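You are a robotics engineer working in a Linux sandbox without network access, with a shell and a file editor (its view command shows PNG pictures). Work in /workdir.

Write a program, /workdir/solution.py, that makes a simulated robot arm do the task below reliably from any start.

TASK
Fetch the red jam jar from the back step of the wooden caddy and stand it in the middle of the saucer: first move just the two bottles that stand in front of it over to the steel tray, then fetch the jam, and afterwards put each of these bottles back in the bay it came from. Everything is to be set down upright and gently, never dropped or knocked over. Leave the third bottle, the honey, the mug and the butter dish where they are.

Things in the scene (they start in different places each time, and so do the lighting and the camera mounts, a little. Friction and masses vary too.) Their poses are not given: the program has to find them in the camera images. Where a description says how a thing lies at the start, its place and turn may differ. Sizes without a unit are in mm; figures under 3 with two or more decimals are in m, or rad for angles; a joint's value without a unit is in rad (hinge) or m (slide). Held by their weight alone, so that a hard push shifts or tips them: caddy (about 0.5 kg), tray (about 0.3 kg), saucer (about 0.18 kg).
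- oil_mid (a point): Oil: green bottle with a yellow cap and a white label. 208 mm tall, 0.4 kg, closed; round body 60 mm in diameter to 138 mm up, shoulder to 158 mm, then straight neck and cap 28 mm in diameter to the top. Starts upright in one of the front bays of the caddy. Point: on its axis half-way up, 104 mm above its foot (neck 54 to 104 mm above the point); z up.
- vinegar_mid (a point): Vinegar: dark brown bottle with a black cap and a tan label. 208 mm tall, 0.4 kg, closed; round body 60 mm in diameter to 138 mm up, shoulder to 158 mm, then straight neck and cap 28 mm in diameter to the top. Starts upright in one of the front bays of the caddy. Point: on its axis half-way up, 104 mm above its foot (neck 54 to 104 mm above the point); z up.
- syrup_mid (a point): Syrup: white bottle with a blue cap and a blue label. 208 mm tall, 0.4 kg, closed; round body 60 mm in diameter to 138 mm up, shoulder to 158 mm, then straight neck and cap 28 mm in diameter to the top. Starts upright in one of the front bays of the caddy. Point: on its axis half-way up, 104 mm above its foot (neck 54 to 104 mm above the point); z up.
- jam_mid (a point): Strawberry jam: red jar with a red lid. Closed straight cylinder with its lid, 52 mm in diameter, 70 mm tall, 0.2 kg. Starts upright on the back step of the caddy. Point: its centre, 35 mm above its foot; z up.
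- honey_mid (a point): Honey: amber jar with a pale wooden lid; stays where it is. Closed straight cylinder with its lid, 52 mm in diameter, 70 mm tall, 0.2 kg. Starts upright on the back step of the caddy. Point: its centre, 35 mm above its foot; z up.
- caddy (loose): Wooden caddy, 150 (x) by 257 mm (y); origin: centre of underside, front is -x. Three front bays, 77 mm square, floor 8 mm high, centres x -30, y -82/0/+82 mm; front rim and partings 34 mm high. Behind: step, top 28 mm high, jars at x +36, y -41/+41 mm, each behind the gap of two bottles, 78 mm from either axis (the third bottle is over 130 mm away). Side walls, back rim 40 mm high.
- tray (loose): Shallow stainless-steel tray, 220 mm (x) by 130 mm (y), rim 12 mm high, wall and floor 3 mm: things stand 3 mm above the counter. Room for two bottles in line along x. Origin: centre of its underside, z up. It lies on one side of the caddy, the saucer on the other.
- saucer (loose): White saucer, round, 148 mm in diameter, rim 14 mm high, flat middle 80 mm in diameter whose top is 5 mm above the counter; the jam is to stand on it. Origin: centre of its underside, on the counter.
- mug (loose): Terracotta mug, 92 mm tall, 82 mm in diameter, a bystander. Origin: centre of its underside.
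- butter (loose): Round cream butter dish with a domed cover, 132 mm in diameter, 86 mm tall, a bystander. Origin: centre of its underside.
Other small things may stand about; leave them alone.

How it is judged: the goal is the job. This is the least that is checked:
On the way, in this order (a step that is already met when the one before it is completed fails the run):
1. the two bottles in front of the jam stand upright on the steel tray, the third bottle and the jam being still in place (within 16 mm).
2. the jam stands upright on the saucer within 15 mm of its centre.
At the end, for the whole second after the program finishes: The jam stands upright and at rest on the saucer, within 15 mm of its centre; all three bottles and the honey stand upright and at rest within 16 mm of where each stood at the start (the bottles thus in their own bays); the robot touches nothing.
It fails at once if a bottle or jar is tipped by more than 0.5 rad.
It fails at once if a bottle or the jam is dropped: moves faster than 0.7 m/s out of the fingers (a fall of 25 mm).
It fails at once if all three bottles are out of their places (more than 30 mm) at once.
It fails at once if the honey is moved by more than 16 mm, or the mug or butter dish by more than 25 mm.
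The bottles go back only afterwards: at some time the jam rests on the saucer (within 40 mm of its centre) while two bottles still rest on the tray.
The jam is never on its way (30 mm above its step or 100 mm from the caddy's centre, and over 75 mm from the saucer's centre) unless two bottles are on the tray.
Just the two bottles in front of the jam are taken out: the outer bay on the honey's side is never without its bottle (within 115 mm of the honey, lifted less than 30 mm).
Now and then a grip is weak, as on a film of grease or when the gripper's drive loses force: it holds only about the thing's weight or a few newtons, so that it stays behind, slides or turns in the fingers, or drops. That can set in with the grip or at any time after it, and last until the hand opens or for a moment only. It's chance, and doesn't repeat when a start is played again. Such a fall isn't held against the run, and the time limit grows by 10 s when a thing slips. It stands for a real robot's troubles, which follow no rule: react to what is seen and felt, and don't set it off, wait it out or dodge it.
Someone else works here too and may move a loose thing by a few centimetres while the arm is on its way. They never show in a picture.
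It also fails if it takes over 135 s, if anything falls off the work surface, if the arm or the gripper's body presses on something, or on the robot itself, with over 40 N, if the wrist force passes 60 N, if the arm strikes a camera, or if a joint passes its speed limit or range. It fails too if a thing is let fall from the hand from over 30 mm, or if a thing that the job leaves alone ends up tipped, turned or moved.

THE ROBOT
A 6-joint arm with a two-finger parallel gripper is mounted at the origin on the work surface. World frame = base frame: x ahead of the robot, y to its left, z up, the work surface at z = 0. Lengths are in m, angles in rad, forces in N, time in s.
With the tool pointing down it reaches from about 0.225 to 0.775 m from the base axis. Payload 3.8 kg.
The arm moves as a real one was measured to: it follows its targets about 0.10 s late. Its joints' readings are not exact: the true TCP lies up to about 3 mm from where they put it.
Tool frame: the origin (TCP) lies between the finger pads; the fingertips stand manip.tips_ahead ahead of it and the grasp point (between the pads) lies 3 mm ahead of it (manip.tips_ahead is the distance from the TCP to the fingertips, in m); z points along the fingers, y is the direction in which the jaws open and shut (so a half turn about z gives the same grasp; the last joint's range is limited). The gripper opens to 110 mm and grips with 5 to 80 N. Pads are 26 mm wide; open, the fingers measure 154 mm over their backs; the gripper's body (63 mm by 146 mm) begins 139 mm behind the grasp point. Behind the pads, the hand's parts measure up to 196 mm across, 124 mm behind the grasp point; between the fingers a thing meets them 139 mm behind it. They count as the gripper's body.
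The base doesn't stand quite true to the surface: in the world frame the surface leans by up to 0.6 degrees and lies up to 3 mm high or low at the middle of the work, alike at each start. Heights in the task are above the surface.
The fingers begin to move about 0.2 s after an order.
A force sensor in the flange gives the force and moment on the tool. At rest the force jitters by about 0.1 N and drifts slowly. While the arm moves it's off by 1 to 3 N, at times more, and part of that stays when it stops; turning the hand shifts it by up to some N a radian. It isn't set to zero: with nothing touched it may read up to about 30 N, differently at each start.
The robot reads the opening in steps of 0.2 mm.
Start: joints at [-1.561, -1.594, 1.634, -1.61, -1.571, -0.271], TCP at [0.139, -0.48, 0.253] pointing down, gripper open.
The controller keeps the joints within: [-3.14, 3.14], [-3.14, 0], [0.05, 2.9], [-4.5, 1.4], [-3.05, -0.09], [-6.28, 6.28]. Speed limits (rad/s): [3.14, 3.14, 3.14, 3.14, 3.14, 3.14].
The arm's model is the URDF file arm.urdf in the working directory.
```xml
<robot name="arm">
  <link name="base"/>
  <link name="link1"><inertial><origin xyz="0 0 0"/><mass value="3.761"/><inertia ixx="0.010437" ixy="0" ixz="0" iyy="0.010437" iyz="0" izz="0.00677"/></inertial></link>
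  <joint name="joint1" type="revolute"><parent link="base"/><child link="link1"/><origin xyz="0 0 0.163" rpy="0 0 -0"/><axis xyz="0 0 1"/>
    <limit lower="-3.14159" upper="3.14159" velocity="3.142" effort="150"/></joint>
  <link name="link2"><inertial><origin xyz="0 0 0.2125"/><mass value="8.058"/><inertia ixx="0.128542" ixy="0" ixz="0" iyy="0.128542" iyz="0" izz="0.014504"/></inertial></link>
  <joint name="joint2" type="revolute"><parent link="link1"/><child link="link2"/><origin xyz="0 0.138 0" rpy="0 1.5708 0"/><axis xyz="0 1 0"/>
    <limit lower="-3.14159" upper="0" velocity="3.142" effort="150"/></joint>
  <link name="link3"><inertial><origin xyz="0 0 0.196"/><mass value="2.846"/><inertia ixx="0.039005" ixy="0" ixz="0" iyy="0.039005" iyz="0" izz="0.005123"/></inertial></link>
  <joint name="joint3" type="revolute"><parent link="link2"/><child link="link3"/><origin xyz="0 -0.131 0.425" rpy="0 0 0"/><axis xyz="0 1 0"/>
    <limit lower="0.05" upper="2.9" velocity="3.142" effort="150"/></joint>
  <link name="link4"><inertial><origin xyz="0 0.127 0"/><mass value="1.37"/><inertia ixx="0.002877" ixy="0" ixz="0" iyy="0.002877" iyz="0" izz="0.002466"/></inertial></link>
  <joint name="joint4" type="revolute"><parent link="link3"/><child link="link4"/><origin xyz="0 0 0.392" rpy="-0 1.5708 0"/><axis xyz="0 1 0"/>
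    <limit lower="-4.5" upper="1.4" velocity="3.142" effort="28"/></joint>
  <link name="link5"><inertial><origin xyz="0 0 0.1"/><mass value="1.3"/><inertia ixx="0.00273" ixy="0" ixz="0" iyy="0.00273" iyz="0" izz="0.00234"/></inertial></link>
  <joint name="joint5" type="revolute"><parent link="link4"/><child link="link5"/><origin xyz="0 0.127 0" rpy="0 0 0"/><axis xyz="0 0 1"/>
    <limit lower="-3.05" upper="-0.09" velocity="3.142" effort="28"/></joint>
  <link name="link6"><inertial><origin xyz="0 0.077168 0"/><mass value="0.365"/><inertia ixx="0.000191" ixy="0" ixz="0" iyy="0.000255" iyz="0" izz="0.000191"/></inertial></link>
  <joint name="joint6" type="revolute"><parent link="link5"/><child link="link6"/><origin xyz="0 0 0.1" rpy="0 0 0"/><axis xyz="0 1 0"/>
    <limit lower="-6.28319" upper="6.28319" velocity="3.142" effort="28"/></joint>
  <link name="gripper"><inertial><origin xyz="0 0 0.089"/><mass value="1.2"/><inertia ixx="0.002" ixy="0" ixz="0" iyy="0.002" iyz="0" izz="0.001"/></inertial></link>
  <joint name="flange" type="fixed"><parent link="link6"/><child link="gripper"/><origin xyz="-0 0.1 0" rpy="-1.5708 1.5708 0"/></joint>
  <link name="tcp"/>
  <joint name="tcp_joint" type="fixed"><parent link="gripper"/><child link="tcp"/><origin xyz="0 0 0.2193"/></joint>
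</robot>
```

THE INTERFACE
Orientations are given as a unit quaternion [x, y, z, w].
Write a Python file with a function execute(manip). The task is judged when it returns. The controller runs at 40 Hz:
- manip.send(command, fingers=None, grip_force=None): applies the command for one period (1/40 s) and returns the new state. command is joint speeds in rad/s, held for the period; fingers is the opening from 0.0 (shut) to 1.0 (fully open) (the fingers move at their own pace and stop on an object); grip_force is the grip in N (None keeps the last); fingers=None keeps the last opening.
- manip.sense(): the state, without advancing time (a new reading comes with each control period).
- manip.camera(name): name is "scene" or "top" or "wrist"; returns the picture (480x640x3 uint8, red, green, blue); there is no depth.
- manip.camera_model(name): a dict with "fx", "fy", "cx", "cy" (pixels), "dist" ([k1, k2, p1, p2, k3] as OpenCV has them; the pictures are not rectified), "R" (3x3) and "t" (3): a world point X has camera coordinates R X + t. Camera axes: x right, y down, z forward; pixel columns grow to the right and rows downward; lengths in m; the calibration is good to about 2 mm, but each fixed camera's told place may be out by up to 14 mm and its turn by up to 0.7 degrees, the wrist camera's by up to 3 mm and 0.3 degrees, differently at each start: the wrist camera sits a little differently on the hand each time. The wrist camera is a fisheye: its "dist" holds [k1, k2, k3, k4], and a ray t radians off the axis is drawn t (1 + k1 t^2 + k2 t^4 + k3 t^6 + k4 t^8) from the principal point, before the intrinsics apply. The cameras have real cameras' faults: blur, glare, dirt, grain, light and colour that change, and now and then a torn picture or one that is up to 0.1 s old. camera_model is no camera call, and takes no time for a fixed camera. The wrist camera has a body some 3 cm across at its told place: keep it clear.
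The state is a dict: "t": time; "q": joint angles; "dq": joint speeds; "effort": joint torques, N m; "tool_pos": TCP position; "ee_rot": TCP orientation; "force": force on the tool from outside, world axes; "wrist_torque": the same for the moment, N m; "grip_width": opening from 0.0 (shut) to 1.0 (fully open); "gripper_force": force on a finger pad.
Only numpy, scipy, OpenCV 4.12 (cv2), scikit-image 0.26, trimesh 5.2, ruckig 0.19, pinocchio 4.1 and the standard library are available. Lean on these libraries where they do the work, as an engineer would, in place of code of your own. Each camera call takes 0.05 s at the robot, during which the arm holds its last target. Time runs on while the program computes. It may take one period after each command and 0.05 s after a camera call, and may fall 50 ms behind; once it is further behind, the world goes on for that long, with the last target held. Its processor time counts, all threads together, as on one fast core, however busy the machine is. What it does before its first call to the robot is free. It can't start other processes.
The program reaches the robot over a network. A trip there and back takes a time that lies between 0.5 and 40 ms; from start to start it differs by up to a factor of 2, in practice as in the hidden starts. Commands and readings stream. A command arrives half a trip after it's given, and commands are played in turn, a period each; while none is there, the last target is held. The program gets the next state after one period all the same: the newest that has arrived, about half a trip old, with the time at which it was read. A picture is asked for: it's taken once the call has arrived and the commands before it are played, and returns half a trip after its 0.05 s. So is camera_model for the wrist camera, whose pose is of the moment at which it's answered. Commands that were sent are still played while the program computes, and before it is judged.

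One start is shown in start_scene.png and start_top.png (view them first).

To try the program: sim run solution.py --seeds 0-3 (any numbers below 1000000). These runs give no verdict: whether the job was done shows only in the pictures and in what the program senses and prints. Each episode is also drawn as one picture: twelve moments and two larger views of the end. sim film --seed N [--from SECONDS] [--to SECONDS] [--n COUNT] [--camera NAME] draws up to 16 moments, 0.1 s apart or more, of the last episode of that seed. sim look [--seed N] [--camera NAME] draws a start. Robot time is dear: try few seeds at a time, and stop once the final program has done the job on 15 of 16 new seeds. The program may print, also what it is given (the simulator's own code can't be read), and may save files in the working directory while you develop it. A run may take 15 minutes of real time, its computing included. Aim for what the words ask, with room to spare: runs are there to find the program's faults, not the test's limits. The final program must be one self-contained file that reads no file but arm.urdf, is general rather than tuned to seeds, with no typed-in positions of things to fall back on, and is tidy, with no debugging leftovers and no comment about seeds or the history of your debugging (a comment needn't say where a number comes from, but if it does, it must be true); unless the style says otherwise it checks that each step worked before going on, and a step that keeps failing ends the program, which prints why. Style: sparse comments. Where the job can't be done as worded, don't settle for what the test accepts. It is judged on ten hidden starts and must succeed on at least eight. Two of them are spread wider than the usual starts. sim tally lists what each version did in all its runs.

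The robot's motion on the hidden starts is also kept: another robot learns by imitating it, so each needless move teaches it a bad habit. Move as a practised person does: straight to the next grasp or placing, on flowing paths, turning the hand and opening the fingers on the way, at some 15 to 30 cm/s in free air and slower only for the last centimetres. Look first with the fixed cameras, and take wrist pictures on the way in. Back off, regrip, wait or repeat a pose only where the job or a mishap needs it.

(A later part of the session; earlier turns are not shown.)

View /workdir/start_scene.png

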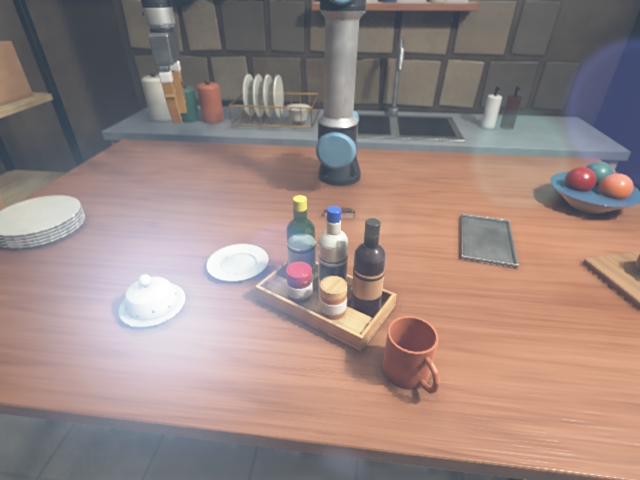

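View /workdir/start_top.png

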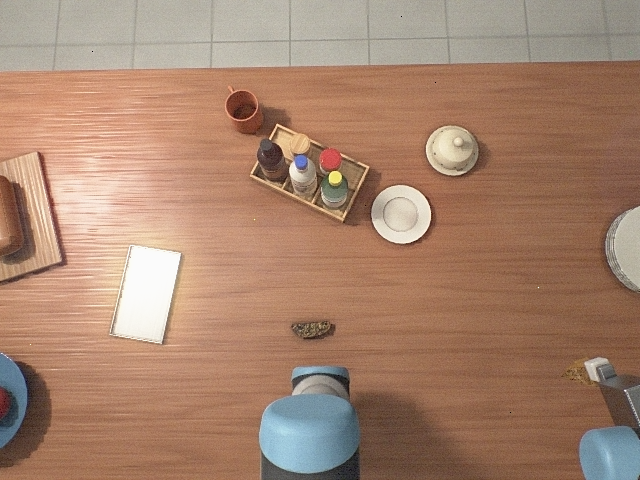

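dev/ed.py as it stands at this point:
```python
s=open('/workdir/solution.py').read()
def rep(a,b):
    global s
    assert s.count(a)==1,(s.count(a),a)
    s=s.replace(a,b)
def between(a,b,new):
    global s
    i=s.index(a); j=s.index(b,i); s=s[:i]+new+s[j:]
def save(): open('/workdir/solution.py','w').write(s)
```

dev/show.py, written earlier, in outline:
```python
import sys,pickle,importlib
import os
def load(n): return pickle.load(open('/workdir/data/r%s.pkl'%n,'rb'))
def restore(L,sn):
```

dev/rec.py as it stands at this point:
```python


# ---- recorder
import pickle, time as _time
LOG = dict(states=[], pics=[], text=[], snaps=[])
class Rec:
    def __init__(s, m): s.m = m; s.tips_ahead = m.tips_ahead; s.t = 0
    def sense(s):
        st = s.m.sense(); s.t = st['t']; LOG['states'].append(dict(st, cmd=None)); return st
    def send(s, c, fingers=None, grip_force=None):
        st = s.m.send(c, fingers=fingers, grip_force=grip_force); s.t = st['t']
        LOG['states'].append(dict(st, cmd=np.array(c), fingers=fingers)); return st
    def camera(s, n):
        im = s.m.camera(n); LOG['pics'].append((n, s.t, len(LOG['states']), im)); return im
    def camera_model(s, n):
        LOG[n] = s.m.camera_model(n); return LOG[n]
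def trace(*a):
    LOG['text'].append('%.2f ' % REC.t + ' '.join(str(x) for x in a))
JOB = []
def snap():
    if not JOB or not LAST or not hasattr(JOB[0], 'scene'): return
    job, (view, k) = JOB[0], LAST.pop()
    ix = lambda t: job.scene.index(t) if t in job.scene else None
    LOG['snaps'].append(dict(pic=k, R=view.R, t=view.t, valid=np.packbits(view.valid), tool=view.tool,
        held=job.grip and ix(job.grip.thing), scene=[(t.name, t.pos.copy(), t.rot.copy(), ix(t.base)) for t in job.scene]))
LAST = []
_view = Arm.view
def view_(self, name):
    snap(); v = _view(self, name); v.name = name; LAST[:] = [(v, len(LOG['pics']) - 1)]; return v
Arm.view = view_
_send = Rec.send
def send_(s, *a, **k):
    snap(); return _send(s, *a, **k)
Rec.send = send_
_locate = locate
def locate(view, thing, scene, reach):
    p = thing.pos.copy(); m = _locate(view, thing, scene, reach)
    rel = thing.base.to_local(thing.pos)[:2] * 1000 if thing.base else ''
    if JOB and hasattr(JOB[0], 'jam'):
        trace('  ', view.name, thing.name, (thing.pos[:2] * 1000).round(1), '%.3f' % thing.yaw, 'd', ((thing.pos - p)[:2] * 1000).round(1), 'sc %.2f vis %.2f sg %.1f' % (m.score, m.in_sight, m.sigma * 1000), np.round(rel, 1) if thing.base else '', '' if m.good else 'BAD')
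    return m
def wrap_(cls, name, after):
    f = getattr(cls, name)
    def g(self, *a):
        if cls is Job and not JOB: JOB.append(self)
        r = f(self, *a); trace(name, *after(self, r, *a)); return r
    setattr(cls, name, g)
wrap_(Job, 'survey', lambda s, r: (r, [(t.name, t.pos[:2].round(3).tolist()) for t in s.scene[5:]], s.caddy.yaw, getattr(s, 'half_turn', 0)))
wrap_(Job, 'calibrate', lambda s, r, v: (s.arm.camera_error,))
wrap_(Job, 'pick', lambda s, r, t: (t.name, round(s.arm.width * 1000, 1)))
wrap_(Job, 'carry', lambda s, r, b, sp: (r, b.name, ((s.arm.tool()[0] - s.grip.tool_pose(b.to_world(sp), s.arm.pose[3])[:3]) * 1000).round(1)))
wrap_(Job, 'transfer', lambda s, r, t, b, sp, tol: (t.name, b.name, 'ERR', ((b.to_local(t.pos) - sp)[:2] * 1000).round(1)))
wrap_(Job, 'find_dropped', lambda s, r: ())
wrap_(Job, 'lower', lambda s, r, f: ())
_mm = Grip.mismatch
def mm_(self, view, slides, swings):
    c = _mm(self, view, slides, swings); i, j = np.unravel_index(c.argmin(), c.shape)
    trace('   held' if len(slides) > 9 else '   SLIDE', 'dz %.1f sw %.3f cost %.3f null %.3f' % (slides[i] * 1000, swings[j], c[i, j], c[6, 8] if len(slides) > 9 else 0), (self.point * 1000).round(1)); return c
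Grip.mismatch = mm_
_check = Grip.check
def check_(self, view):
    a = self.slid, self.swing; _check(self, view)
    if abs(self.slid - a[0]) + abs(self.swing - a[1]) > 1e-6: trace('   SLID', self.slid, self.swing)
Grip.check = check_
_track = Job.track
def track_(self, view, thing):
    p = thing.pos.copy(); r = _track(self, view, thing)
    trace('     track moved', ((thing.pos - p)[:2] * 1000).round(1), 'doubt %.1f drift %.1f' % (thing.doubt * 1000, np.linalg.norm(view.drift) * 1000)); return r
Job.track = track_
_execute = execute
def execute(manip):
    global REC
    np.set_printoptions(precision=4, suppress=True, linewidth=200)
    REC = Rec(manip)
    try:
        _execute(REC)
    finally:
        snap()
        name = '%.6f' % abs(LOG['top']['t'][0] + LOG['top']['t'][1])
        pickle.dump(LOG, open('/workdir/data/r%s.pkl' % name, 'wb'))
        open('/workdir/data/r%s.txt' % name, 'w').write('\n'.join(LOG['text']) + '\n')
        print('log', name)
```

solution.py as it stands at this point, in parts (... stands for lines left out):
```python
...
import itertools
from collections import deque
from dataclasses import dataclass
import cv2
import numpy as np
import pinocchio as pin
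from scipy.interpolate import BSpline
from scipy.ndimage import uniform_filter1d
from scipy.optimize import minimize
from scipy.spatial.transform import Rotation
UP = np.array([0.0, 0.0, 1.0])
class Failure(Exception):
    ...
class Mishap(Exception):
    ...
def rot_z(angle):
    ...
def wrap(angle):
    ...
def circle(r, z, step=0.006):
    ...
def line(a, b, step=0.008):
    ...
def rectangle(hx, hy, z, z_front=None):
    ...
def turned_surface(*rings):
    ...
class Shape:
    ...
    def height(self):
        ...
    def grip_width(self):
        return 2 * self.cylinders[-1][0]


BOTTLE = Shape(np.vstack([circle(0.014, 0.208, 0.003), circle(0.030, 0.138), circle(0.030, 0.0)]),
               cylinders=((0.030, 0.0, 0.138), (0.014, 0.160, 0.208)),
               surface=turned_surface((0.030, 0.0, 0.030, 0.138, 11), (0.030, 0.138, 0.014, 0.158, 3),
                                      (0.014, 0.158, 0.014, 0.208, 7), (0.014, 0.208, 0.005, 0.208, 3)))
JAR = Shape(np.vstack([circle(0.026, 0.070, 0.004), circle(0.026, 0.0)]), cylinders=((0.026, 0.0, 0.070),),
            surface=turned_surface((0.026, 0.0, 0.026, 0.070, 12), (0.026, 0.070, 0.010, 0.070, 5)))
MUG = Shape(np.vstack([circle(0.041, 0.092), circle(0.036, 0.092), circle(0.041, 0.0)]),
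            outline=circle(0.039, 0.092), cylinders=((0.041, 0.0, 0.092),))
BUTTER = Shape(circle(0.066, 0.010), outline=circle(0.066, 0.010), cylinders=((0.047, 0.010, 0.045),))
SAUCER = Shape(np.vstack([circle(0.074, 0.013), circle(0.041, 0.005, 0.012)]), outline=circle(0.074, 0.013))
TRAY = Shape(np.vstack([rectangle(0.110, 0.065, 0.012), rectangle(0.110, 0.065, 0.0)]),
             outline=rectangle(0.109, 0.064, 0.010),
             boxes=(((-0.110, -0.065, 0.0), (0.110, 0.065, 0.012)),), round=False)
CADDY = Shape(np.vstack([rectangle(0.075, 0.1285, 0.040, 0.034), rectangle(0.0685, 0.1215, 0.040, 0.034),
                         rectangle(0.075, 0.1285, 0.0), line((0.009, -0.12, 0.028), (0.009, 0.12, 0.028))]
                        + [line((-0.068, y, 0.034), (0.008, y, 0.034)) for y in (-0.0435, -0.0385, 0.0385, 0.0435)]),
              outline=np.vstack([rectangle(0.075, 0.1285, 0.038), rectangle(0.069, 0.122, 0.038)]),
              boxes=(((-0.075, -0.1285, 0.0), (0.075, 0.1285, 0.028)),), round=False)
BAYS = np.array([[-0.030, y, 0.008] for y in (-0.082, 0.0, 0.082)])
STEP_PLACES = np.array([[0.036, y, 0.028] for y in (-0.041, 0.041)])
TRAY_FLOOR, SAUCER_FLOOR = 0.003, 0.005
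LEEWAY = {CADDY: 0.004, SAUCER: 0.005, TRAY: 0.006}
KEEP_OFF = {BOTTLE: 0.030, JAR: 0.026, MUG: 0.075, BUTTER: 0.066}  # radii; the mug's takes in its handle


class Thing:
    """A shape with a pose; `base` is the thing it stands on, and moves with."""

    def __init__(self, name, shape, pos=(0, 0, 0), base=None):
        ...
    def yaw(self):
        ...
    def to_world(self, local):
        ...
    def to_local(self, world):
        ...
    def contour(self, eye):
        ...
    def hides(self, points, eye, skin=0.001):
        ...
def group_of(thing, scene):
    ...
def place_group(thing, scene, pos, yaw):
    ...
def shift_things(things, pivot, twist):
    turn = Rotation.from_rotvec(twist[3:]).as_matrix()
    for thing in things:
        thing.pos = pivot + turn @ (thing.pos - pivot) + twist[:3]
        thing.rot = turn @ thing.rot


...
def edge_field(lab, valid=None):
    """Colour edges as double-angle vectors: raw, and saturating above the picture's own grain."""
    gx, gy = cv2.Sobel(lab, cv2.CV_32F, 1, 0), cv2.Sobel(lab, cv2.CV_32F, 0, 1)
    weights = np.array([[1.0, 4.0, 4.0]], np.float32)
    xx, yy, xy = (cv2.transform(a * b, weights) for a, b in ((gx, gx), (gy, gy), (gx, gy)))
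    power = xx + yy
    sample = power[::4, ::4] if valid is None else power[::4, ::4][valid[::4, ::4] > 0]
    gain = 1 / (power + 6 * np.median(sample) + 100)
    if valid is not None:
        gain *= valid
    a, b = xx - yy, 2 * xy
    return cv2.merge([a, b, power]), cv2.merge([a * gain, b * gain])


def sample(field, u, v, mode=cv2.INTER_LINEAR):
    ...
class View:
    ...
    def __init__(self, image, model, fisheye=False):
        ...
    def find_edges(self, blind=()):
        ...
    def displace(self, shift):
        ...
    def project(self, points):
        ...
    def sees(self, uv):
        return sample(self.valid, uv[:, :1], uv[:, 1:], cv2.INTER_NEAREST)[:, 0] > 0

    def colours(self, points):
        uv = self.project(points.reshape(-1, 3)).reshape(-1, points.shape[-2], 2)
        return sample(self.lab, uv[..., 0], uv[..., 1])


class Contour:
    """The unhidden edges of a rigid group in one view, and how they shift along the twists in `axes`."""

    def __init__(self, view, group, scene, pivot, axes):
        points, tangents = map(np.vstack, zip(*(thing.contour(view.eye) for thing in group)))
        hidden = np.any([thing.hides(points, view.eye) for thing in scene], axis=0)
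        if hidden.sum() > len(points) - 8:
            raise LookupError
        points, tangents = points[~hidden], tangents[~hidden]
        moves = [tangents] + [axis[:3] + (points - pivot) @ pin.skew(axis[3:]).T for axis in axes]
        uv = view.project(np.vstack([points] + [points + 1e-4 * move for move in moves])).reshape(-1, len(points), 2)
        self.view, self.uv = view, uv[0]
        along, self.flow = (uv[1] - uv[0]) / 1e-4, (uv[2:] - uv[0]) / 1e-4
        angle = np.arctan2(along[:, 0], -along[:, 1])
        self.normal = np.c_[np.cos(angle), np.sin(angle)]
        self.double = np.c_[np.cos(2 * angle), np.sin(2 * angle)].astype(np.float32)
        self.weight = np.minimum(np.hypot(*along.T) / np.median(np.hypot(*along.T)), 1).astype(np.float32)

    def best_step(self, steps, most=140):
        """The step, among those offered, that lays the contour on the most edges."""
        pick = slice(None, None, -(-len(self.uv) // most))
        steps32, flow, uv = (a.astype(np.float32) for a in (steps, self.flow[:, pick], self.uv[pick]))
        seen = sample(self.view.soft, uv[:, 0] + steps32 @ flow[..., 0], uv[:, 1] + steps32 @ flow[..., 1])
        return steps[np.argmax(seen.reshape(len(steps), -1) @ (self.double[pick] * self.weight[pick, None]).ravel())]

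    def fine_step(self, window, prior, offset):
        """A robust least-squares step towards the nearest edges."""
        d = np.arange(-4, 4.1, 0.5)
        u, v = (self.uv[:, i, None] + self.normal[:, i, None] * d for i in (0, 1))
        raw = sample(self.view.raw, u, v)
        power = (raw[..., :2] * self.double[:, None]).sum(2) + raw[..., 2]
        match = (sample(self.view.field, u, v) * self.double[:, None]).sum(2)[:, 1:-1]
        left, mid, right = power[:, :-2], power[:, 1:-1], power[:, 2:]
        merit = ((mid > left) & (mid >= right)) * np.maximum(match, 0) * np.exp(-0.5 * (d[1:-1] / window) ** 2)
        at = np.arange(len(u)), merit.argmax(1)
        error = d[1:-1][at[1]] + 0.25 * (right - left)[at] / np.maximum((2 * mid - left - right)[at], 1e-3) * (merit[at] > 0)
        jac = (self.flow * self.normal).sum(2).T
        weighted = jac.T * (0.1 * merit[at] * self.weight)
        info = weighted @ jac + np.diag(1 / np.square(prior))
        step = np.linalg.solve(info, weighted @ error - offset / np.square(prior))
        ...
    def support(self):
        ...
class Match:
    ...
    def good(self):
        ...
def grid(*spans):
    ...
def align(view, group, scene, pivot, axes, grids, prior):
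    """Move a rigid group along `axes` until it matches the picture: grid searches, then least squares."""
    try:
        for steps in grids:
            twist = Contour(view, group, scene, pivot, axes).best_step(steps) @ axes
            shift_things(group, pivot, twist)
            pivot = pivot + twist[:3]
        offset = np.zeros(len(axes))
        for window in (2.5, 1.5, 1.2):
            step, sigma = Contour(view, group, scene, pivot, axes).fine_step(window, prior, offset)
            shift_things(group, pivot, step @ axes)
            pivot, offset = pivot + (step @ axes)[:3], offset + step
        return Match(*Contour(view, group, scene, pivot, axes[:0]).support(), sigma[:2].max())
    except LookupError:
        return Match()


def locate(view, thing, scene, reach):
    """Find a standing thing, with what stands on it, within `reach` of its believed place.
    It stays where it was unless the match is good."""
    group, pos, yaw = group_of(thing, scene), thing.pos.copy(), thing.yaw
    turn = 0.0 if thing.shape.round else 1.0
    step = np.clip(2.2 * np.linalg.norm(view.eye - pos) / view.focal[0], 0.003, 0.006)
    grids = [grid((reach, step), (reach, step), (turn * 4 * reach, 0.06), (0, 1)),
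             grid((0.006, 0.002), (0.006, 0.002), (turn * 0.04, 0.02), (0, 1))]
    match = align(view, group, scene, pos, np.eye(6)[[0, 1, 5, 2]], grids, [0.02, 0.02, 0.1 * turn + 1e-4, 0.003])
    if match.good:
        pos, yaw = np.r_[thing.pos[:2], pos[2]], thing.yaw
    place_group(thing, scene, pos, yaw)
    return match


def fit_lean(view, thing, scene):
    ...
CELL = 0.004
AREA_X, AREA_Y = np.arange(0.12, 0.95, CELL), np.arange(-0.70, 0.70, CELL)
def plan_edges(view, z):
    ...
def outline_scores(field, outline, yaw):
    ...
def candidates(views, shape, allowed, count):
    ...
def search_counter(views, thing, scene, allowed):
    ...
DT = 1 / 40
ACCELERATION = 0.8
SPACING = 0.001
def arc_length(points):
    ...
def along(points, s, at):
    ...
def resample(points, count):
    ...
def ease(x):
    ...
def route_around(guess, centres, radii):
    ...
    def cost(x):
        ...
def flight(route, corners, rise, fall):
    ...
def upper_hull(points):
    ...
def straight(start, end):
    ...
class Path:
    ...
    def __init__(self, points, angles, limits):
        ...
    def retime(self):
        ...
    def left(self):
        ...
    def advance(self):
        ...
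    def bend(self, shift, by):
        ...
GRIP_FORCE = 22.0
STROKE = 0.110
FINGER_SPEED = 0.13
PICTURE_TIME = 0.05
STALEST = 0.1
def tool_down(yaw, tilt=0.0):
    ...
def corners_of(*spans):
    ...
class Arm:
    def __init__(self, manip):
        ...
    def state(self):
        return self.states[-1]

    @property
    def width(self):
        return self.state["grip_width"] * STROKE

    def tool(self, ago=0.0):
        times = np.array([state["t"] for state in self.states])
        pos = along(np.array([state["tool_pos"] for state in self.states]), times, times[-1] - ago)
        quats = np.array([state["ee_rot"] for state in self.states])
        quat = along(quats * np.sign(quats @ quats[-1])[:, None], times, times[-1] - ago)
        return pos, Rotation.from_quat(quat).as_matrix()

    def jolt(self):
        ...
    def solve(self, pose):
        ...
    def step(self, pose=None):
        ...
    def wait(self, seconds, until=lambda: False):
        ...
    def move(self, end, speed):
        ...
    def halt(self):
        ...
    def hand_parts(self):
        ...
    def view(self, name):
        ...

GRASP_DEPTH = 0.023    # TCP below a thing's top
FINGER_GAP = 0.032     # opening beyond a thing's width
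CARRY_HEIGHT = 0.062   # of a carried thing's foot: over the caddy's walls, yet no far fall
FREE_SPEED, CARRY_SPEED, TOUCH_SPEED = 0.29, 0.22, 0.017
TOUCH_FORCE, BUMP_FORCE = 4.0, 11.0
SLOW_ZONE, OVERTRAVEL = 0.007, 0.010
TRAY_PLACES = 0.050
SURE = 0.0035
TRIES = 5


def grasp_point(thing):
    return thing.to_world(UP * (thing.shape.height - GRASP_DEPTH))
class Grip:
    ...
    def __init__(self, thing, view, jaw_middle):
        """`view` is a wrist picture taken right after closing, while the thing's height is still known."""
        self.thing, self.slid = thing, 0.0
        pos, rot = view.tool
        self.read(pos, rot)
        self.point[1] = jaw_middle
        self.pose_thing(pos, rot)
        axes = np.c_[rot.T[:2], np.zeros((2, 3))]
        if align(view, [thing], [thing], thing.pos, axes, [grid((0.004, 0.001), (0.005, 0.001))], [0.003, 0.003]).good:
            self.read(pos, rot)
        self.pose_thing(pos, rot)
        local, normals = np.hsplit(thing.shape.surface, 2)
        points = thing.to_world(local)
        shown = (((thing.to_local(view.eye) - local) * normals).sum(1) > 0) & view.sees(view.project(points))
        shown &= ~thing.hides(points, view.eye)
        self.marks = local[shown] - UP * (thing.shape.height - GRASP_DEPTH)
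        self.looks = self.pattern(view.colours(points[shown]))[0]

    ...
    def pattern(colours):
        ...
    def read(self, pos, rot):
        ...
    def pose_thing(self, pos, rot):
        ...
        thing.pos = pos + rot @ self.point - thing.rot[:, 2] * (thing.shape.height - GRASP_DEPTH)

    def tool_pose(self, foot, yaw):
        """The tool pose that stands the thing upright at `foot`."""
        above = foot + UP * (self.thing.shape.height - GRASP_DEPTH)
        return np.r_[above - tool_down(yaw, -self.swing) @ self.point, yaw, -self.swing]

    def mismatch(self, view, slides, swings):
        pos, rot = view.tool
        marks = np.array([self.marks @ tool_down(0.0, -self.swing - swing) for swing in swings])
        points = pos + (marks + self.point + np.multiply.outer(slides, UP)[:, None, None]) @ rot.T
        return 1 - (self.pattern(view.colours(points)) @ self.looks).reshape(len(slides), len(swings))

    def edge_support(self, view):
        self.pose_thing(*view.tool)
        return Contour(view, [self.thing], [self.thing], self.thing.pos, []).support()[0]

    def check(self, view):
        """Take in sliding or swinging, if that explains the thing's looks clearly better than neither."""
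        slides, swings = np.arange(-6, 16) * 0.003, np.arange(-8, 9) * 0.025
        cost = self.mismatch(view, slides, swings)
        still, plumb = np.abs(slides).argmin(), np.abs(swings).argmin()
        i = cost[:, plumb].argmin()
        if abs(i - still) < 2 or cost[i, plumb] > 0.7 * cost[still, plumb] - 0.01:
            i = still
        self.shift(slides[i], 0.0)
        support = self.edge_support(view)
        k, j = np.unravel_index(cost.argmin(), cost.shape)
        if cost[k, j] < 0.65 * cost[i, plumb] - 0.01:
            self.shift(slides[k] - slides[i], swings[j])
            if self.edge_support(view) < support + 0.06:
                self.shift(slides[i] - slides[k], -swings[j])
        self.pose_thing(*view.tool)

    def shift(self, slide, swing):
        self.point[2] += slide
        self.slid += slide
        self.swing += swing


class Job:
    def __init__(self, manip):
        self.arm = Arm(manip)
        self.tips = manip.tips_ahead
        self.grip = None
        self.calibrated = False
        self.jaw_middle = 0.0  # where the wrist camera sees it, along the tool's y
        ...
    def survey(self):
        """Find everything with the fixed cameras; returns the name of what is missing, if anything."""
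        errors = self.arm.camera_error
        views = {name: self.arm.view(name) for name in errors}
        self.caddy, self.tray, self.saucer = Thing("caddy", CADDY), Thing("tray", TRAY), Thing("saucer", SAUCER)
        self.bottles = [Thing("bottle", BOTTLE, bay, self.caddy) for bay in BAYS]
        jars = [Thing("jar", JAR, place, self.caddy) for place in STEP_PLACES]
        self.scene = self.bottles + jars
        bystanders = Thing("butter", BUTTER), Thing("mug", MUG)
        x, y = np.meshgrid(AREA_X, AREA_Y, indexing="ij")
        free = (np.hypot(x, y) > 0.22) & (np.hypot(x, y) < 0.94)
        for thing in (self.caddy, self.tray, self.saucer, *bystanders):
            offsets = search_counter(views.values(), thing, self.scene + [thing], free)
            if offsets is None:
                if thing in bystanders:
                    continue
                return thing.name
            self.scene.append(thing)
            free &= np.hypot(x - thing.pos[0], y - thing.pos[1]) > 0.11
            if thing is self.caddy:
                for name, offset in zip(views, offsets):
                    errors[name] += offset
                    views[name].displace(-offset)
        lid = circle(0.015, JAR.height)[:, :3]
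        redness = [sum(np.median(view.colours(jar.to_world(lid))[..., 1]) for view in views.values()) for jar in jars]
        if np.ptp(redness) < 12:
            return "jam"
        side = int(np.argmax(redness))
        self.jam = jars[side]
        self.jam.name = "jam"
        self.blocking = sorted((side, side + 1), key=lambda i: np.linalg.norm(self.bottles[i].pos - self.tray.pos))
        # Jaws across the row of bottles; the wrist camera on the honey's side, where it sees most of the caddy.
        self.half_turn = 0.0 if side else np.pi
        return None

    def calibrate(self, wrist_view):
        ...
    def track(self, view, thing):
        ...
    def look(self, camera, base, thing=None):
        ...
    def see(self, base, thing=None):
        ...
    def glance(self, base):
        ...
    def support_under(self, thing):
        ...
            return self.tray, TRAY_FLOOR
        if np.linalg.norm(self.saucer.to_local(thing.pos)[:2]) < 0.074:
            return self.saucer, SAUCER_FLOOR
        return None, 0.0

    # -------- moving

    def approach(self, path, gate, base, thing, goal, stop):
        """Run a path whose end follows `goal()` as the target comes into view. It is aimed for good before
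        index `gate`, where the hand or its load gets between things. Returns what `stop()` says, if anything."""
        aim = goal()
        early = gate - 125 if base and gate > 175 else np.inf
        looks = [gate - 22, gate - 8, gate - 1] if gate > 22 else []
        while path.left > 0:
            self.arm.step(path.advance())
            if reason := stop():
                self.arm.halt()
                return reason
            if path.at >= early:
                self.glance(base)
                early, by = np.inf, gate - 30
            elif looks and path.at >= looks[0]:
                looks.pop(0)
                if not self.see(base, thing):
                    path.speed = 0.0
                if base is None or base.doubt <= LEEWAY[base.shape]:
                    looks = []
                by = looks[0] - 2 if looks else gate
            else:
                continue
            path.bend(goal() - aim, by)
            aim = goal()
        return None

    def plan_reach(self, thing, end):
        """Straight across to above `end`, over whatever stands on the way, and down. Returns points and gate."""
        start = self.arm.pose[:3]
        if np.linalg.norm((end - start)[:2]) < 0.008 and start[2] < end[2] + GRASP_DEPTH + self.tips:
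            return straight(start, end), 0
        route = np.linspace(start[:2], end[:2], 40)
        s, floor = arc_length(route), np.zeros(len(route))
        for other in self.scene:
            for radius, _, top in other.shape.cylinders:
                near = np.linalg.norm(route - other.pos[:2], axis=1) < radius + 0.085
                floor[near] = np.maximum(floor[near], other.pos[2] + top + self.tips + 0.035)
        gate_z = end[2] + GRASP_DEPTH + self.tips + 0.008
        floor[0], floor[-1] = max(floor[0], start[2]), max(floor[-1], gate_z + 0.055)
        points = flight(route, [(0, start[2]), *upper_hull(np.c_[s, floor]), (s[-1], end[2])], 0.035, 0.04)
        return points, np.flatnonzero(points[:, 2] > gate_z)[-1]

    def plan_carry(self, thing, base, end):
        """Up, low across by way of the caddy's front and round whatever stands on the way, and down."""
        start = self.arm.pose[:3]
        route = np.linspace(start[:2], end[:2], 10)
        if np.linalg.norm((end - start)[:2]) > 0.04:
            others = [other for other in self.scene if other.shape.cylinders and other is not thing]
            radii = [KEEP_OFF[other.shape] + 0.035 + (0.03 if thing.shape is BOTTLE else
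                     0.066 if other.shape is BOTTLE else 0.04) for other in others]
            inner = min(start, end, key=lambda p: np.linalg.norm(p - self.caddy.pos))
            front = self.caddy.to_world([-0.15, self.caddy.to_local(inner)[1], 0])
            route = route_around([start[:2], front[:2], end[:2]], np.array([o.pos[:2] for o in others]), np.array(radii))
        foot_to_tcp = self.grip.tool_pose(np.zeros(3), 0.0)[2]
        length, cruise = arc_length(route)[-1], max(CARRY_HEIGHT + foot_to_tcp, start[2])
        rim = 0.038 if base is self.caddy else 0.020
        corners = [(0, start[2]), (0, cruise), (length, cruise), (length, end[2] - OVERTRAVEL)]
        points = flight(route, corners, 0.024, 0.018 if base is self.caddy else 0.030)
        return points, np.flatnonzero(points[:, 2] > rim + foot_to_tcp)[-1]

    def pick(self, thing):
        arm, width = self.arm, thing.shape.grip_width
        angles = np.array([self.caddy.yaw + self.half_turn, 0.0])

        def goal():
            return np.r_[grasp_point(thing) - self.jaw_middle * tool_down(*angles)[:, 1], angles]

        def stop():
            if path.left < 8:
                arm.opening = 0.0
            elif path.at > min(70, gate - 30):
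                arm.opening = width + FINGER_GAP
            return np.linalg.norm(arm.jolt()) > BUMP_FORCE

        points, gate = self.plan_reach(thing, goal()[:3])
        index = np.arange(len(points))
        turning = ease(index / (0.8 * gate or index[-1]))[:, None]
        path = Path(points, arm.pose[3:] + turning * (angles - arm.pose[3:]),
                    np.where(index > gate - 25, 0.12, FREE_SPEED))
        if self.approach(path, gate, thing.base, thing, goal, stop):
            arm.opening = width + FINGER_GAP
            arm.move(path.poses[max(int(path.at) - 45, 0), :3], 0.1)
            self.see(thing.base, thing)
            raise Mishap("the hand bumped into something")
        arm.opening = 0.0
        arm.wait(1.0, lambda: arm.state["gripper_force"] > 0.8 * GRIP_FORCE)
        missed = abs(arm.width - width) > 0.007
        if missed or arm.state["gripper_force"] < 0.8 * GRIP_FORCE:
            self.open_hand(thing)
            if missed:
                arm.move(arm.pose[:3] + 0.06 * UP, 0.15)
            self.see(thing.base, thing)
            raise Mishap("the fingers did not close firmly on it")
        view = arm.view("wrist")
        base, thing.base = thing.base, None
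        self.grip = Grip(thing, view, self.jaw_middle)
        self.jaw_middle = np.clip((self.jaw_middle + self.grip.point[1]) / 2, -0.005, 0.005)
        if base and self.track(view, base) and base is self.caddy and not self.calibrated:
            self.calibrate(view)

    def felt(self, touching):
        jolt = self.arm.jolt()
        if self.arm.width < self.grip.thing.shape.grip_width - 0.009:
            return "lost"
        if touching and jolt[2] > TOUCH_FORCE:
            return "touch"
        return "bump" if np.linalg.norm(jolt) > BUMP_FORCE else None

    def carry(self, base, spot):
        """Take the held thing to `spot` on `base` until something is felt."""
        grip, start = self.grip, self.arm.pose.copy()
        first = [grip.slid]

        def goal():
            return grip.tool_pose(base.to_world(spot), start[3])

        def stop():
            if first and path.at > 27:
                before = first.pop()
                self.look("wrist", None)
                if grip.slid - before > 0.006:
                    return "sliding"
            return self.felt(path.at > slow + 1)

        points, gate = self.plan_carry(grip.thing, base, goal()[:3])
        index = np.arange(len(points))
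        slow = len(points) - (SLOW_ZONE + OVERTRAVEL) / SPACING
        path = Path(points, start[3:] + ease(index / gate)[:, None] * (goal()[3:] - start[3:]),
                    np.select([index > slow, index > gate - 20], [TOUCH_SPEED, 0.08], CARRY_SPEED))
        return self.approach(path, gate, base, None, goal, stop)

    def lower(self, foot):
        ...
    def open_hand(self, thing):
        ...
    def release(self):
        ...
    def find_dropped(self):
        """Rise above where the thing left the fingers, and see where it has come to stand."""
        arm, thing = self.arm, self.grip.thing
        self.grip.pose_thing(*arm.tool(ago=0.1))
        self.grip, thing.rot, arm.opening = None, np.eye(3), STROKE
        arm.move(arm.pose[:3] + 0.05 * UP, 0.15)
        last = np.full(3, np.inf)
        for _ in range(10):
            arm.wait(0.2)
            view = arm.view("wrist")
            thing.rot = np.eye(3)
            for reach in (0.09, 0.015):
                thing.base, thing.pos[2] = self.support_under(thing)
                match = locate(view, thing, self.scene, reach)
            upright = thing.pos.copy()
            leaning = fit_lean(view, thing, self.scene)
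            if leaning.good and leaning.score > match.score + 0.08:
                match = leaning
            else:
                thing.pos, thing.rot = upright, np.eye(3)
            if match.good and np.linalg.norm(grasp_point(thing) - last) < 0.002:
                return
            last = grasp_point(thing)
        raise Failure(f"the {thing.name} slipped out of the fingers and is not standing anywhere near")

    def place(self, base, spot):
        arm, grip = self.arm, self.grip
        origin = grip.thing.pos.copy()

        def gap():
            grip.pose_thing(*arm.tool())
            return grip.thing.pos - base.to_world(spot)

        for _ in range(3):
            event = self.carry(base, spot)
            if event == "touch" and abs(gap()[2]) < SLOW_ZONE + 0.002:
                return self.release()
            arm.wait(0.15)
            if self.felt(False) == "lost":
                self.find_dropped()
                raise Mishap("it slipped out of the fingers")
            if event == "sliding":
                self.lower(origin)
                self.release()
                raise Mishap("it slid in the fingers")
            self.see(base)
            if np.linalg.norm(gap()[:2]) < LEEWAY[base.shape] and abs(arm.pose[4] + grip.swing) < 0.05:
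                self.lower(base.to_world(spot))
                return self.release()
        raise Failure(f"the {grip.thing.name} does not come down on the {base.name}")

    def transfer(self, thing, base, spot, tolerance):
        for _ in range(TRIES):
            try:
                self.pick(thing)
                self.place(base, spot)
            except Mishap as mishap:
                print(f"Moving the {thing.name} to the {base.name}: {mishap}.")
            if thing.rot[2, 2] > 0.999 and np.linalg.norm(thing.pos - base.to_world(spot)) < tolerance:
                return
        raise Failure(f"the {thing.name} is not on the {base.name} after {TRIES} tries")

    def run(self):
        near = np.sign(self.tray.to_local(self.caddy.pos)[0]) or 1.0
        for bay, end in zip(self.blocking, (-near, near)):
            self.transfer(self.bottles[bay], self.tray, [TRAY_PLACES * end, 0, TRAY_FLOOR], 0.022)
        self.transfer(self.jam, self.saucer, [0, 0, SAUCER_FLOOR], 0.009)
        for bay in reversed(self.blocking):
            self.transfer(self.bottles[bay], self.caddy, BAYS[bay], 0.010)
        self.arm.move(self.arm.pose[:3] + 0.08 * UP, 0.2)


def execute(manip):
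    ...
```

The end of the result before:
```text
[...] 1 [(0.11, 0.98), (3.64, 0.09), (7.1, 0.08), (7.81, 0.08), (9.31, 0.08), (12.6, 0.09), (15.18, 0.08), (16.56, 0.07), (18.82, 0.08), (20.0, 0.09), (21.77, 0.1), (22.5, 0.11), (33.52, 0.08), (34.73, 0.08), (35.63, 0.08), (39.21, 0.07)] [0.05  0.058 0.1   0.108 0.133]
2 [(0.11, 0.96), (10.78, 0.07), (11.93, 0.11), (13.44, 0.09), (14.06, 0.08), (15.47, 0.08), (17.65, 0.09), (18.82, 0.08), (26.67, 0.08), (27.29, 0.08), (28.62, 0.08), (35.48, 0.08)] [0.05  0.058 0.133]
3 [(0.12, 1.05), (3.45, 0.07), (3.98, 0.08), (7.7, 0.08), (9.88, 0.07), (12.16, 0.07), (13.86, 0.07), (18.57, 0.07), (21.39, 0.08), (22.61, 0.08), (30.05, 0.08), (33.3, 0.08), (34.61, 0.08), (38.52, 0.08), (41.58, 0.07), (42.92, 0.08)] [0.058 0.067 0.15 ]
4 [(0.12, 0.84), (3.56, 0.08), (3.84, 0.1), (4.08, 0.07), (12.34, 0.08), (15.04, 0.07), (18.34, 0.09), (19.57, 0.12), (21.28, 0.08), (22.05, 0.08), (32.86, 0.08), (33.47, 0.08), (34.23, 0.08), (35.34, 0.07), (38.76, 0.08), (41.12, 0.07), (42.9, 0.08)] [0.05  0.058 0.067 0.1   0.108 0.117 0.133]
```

```bash
cd /workdir/dev; python - <<'E'
from ed import *
rep("rectangle(0.0685, 0.1215, 0.040, 0.034)","rectangle(0.0688, 0.1224, 0.040, 0.034)")
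rep("line((0.009, -0.12, 0.028), (0.009, 0.12, 0.028))","line((0.0085, -0.12, 0.028), (0.0085, 0.12, 0.028))")
# contour: visibility once, re-projection per step
between("class Contour:","    def best_step",'''class Contour:
    """The unhidden edges of a rigid group in one view, and how they shift along the twists in `axes`."""

    def __init__(self, view, group, scene, pivot, axes):
        points, tangents = map(np.vstack, zip(*(thing.contour(view.eye) for thing in group)))
        shown = np.linalg.norm(points - view.eye, axis=1) > 0.15
        for thing in scene:
            if np.linalg.norm(thing.pos[:2] - pivot[:2]) < 0.35:
                shown[shown] = ~thing.hides(points[shown], view.eye)
        if shown.sum() < 8:
            raise LookupError
        self.view, self.group, self.pivot, self.axes = view, group, pivot, axes
        self.points, self.tangents = points[shown], tangents[shown]
        self.linearise()

    def linearise(self):
        points = self.points
        moves = [self.tangents] + [axis[:3] + (points - self.pivot) @ pin.skew(axis[3:]).T for axis in self.axes]
        uv = self.view.project(np.vstack([points] + [points + 1e-4 * m for m in moves])).reshape(-1, len(points), 2)
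        self.uv, run, self.flow = uv[0], (uv[1] - uv[0]) / 1e-4, (uv[2:] - uv[0]) / 1e-4
        angle, length = np.arctan2(run[:, 0], -run[:, 1]), np.hypot(*run.T)
        self.normal = np.c_[np.cos(angle), np.sin(angle)]
        self.double = np.c_[np.cos(2 * angle), np.sin(2 * angle)].astype(np.float32)
        self.weight = np.minimum(length / np.median(length), 1).astype(np.float32)

    def move(self, step):
        twist = step @ self.axes
        turn = pin.exp3(twist[3:])
        shift_things(self.group, self.pivot, twist)
        self.points = (self.points - self.pivot) @ turn.T + self.pivot + twist[:3]
        self.tangents, self.pivot = self.tangents @ turn.T, self.pivot + twist[:3]
        self.linearise()

''')
rep("turn = Rotation.from_rotvec(twist[3:]).as_matrix()","turn = pin.exp3(twist[3:])")
between("    try:\n        for steps in grids:","def locate(",'''    try:
        for steps in grids:
            contour = Contour(view, group, scene, pivot, axes)
            contour.move(contour.best_step(steps))
            pivot = contour.pivot
    except LookupError:
        return Match()
    offset = np.zeros(len(axes))
    for window in (2.5, 1.5, 1.2):
        step, sigma = contour.fine_step(window, prior, offset)
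        contour.move(step)
        offset += step
    return Match(*contour.support(), sigma[:2].max())


''')
rep("most=140","most=120")
rep("(turn * 4 * reach, 0.06)","(turn * 0.14, 0.07)")
rep("np.clip(2.2 * np.linalg.norm(view.eye - pos) / view.focal[0], 0.003, 0.006)","np.clip(3 * np.linalg.norm(view.eye - pos) / view.focal[0], 0.004, 0.006)")
rep("(turn * 0.04, 0.02)","(turn * 0.05, 0.025)")
rep("steps32 @ flow[..., 1])","steps32 @ flow[..., 1],\n                      cv2.INTER_NEAREST)")
rep('''    xx, yy, xy = (cv2.transform(a * b, weights) for a, b in ((gx, gx), (gy, gy), (gx, gy)))''','''    xx, yy, xy = (cv2.transform(cv2.multiply(a, b), weights) for a, b in ((gx, gx), (gy, gy), (gx, gy)))''')

# grip: slide only
between("    def mismatch(self","class Job:",'''    def check(self, view):
        """Take in a slide, if that explains the thing's looks clearly better than none."""
        pos, rot = view.tool
        slides = np.arange(-20, 23) * 0.002
        points = self.marks @ tool_down(0.0, -self.swing) + self.point + np.outer(slides, UP)[:, None]
        cost = 1 - self.pattern(view.colours(pos + points @ rot.T)) @ self.looks
        best = np.where(self.slid + slides > -0.012, cost, np.inf).argmin()
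        if abs(slides[best]) > 0.003 and cost[best] < 0.7 * cost[20] - 0.01:
            self.point[2] += slides[best]
            self.slid += slides[best]
        self.pose_thing(pos, rot)


''')
rep("TRAY_PLACES = 0.050","TRAY_PLACES = 0.046")
rep("LEEWAY = {CADDY: 0.004, SAUCER: 0.005, TRAY: 0.006}","LEEWAY = {CADDY: 0.004, SAUCER: 0.006, TRAY: 0.010}  # how well a set-down must be aimed")

between("    def approach(","    def plan_reach",'''    def approach(self, path, gate, base, thing, goal, stop):
        """Run a path whose end follows `goal()` as the target comes into view. It is aimed for good before
        index `gate`, where the hand or its load gets between things. Returns what `stop()` says, if anything."""
        aim, by = goal(), gate - 30
        early = gate - 125 if base and gate > 175 else np.inf
        looks = [gate - 22, gate - 8, gate - 1] if gate > 22 else []
        while path.left > 0:
            self.arm.step(path.advance())
            if reason := stop():
                self.arm.halt()
                return reason
            if path.at >= early:
                self.glance(base)
                early = np.inf
            elif looks and path.at >= looks[0]:
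                looks.pop(0)
                if not self.see(base, thing):
                    path.speed = 0.0
                if base is None or base.doubt <= LEEWAY[base.shape]:
                    looks = []
                by = looks[0] - 2 if looks else gate
            if not np.allclose(goal(), aim):
                path.bend(goal() - aim, by)
                aim = goal()
        return None

''')
between("        length, cruise = arc_length(route)","        return points, np.flatnonzero(points[:, 2] > rim",'''        length, rim = arc_length(route)[-1], 0.038 if base is self.caddy else 0.020
        cruise = max(foot_to_tcp + (CARRY_HEIGHT if length > 0.04 else rim + 0.024), start[2] + 0.012)
        corners = [(0, start[2]), (0, cruise), (length, cruise), (length, end[2] - OVERTRAVEL)]
        rise = np.clip(cruise - start[2] - 0.022, 0.006, 0.024)
        points = flight(route, corners, rise, cruise - foot_to_tcp - rim - 0.008)
''')
between("        if self.approach(path, gate, thing.base","        view = arm.view(\"wrist\")\n        base, thing",'''        if self.approach(path, gate, thing.base, thing, goal, stop):
            arm.opening = width + FINGER_GAP
            arm.move(path.poses[max(int(path.at) - 45, 0), :3], 0.1)
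            self.see(thing.base, thing)
            raise Mishap("the hand bumped into something")
        arm.opening = 0.0
        self.look("wrist", thing.base, thing)
        missed = np.linalg.norm((goal() - arm.pose)[:2]) > 0.010
        if not missed:
            arm.wait(1.0, lambda: arm.firm)
            missed = abs(arm.width - width) > 0.007
        if missed or not arm.firm:
            self.open_hand(thing)
            if missed:
                arm.move(arm.pose[:3] + 0.06 * UP, 0.15)
            self.see(thing.base, thing)
            raise Mishap("it was not between the fingers" if missed else "the fingers did not close firmly")
''')
rep('''    def tool(self, ago''','''    @property
    def firm(self):
        return self.state["gripper_force"] > 0.97 * GRIP_FORCE

    def tool(self, ago''')
between("    def carry(self","        points, gate = self.plan_carry",'''    def carry(self, base, spot, lifting):
        """Take the held thing to `spot` on `base` until something is felt. The grip is looked at
        just after `lifting` off, and whenever it has felt slack."""
        arm, grip, start = self.arm, self.grip, self.arm.pose.copy()
        slack = 0

        def goal():
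            return grip.tool_pose(base.to_world(spot), start[3])

        def stop():
            nonlocal lifting, slack
            if event := self.felt(path.at > slow + 1):
                return event
            slack += not arm.firm
            if (lifting and path.at > 27) or (not lifting and slack and (arm.firm or slack > 14)):
                self.look("wrist", None)
                if lifting and (grip.slid > 0.006 or not arm.firm):
                    return "sliding"
                lifting, slack = False, 0
            return None

''')
between("    def place(self","    def transfer(",'''    def place(self, base, spot):
        arm, grip, thing = self.arm, self.grip, self.grip.thing
        origin = thing.pos.copy()

        def gap():
            grip.pose_thing(*arm.tool())
            return thing.pos - base.to_world(spot)

        for attempt in range(4):
            event = self.carry(base, spot, lifting=attempt == 0 and grip.fresh)
            grip.fresh = False
            if event != "touch":
                arm.wait(0.15)
            if self.felt(False) == "lost":
                self.find_dropped()
                raise Mishap("it slipped out of the fingers")
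            if event == "sliding":
                self.lower(origin)
                self.release()
                raise Mishap("it slid in the fingers")
            self.see(base)
            down = event == "touch" and abs(gap()[2]) < SLOW_ZONE + 0.002
            if np.linalg.norm(gap()[:2]) > LEEWAY[base.shape] and not (down and base is self.caddy):
                continue
            if not down:
                self.lower(base.to_world(spot))
            if base is self.caddy and gap()[2] > 0.012:
                self.place(self.tray, self.tray_places[thing])
                raise Mishap("it caught on the bay's rim, so it is taken afresh from the tray")
            return self.release()
        raise Failure(f"the {thing.name} does not come down on the {base.name}")

''')
rep("attempt == 0 and grip.fresh","grip.fresh")
rep("for attempt in range(4):","for _ in range(4):")
rep("self.thing, self.slid = thing, 0.0","self.thing, self.slid, self.fresh = thing, 0.0, True")
between("        near = np.sign(self.tray","        self.transfer(self.jam",'''        for bay in self.blocking:
            self.transfer(self.bottles[bay], self.tray, self.tray_places[self.bottles[bay]], 0.020)
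''')
rep('''        # Jaws across''','''        far = -np.copysign(TRAY_PLACES, self.tray.to_local(self.caddy.pos)[0])
        self.tray_places = {self.bottles[i]: [x, 0, TRAY_FLOOR] for i, x in zip(self.blocking, (far, -far))}
        # Jaws across''')
save()
r=open('rec.py').read()
a=r.index("_mm = Grip"); b=r.index("_check = ")
r=r[:a]+r[b:]
r=r.replace("def g(self, *a):","def g(self, *a, **k):").replace("r = f(self, *a);","r = f(self, *a, **k);")
open('rec.py','w').write(r)
E
cat > prof.py <<'E'
from show import *
import cProfile,pstats,time
cv2.setNumThreads(1)
L=load('3'); out=[]
def run():
  for sn in L['snaps']:
    if L['pics'][sn['pic']][0]!='wrist': continue
    t0=time.time(); v,sc,img,t=restore(L,sn)
    v.raw,v.field=edge_field(v.lab,v.valid); v.soft=cv2.GaussianBlur(v.field,(7,7),1.3); t1=time.time()
    b=min(sc[5:8],key=lambda x:np.linalg.norm(x.pos[:2]-v.tool[0][:2])); p=b.pos.copy()
    place_group(b,sc,p+[.03,-.025,0],b.yaw+.1)
    m=locate(v,b,sc,.065); t2=time.time()
    x=min(sc[:5],key=lambda x:np.linalg.norm(x.pos[:2]-v.tool[0][:2])); locate(v,x,sc,.033)
    out.append((t1-t0,t2-t1,time.time()-t2,np.linalg.norm(b.pos-p),m.score/1000))
run(); print((np.array(out)*1000).round(2).T)
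cProfile.run('run()','/tmp/p'); pstats.Stats('/tmp/p').sort_stats('tottime').print_stats(12)
E
OMP_NUM_THREADS=1 python prof.py
```

```text
[[9.860e+01 1.497e+01 1.460e+01 1.247e+01 1.391e+01 1.330e+01 1.373e+01
  1.305e+01 1.404e+01 1.254e+01 1.259e+01 1.691e+01 1.467e+01 1.361e+01
  1.348e+01 1.195e+01 1.195e+01 1.495e+01 1.245e+01 1.519e+01 1.314e+01
  1.365e+01 1.320e+01 1.372e+01 1.303e+01 1.422e+01 1.303e+01 1.608e+01
  1.520e+01 1.308e+01 1.361e+01 1.352e+01 1.346e+01 1.354e+01]
 [1.301e+01 1.218e+01 1.043e+01 1.002e+01 5.510e+00 5.210e+00 5.930e+00
  1.007e+01 9.800e+00 9.390e+00 1.086e+01 7.530e+00 7.740e+00 8.530e+00
  9.440e+00 9.900e+00 8.310e+00 9.210e+00 3.710e+00 3.980e+00 4.510e+00
  7.450e+00 7.730e+00 7.400e+00 7.300e+00 8.640e+00 8.940e+00 1.144e+01
  5.160e+00 5.640e+00 5.580e+00 5.940e+00 9.930e+00 1.190e+01]
 [3.660e+00 3.030e+00 2.930e+00 2.910e+00 3.000e+00 2.710e+00 2.510e+00
  2.780e+00 2.690e+00 2.860e+00 3.190e+00 3.390e+00 2.940e+00 2.780e+00
  2.450e+00 2.360e+00 2.490e+00 2.580e+00 2.490e+00 2.530e+00 2.480e+00
  2.750e+00 2.770e+00 2.720e+00 2.850e+00 3.000e+00 3.250e+00 3.030e+00
  2.190e+00 2.480e+00 2.520e+00 2.660e+00 3.290e+00 3.110e+00]
 [9.000e-02 2.000e-01 3.800e-01 5.300e-01 1.000e-02 0.000e+00 1.000e-01
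  1.200e-01 4.900e-01 5.000e-02 2.500e-01 2.000e-01 1.000e-02 5.500e-01
  1.100e-01 3.300e-01 4.700e-01 3.890e+00 7.000e-02 1.100e-01 2.900e-01
  3.100e-01 1.600e-01 2.000e-02 1.960e+00 2.700e-01 4.300e-01 4.900e-01
  4.000e-02 1.700e-01 0.000e+00 5.400e-01 2.900e-01 4.400e-01]
 [6.900e-01 7.400e-01 7.600e-01 7.500e-01 8.700e-01 9.000e-01 7.900e-01
  7.500e-01 7.400e-01 7.700e-01 7.900e-01 8.000e-01 8.000e-01 7.400e-01
  7.500e-01 8.100e-01 7.900e-01 7.300e-01 8.800e-01 8.500e-01 8.600e-01
  8.000e-01 7.900e-01 8.000e-01 8.100e-01 7.200e-01 7.000e-01 7.700e-01
  8.300e-01 8.200e-01 9.100e-01 9.100e-01 7.600e-01 7.500e-01]]
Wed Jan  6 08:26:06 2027    /tmp/p

         172505 function calls in 0.930 seconds

   Ordered by: internal time
   List reduced from 171 to 12 due to restriction <12>

   ncalls  tottime  percall  cumtime  percall filename:lineno(function)
       68    0.079    0.001    0.079    0.001 {merge}
       34    0.076    0.002    0.331    0.010 /workdir/solution.py:173(edge_field)
      102    0.067    0.001    0.067    0.001 {multiply}
      680    0.066    0.000    0.066    0.000 {remap}
       68    0.057    0.001    0.057    0.001 {GaussianBlur}
       68    0.053    0.001    0.053    0.001 {Sobel}
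       34    0.053    0.002    0.053    0.002 {cvtColor}
      102    0.044    0.000    0.044    0.000 {transform}
      136    0.037    0.000    0.089    0.001 /workdir/solution.py:272(best_step)
      476    0.036    0.000    0.120    0.000 /workdir/solution.py:254(linearise)
     4026    0.035    0.000    0.035    0.000 {method 'reduce' of 'numpy.ufunc' objects}
      727    0.031    0.000    0.052    0.000 /workdir/solution.py:140(hides)
```

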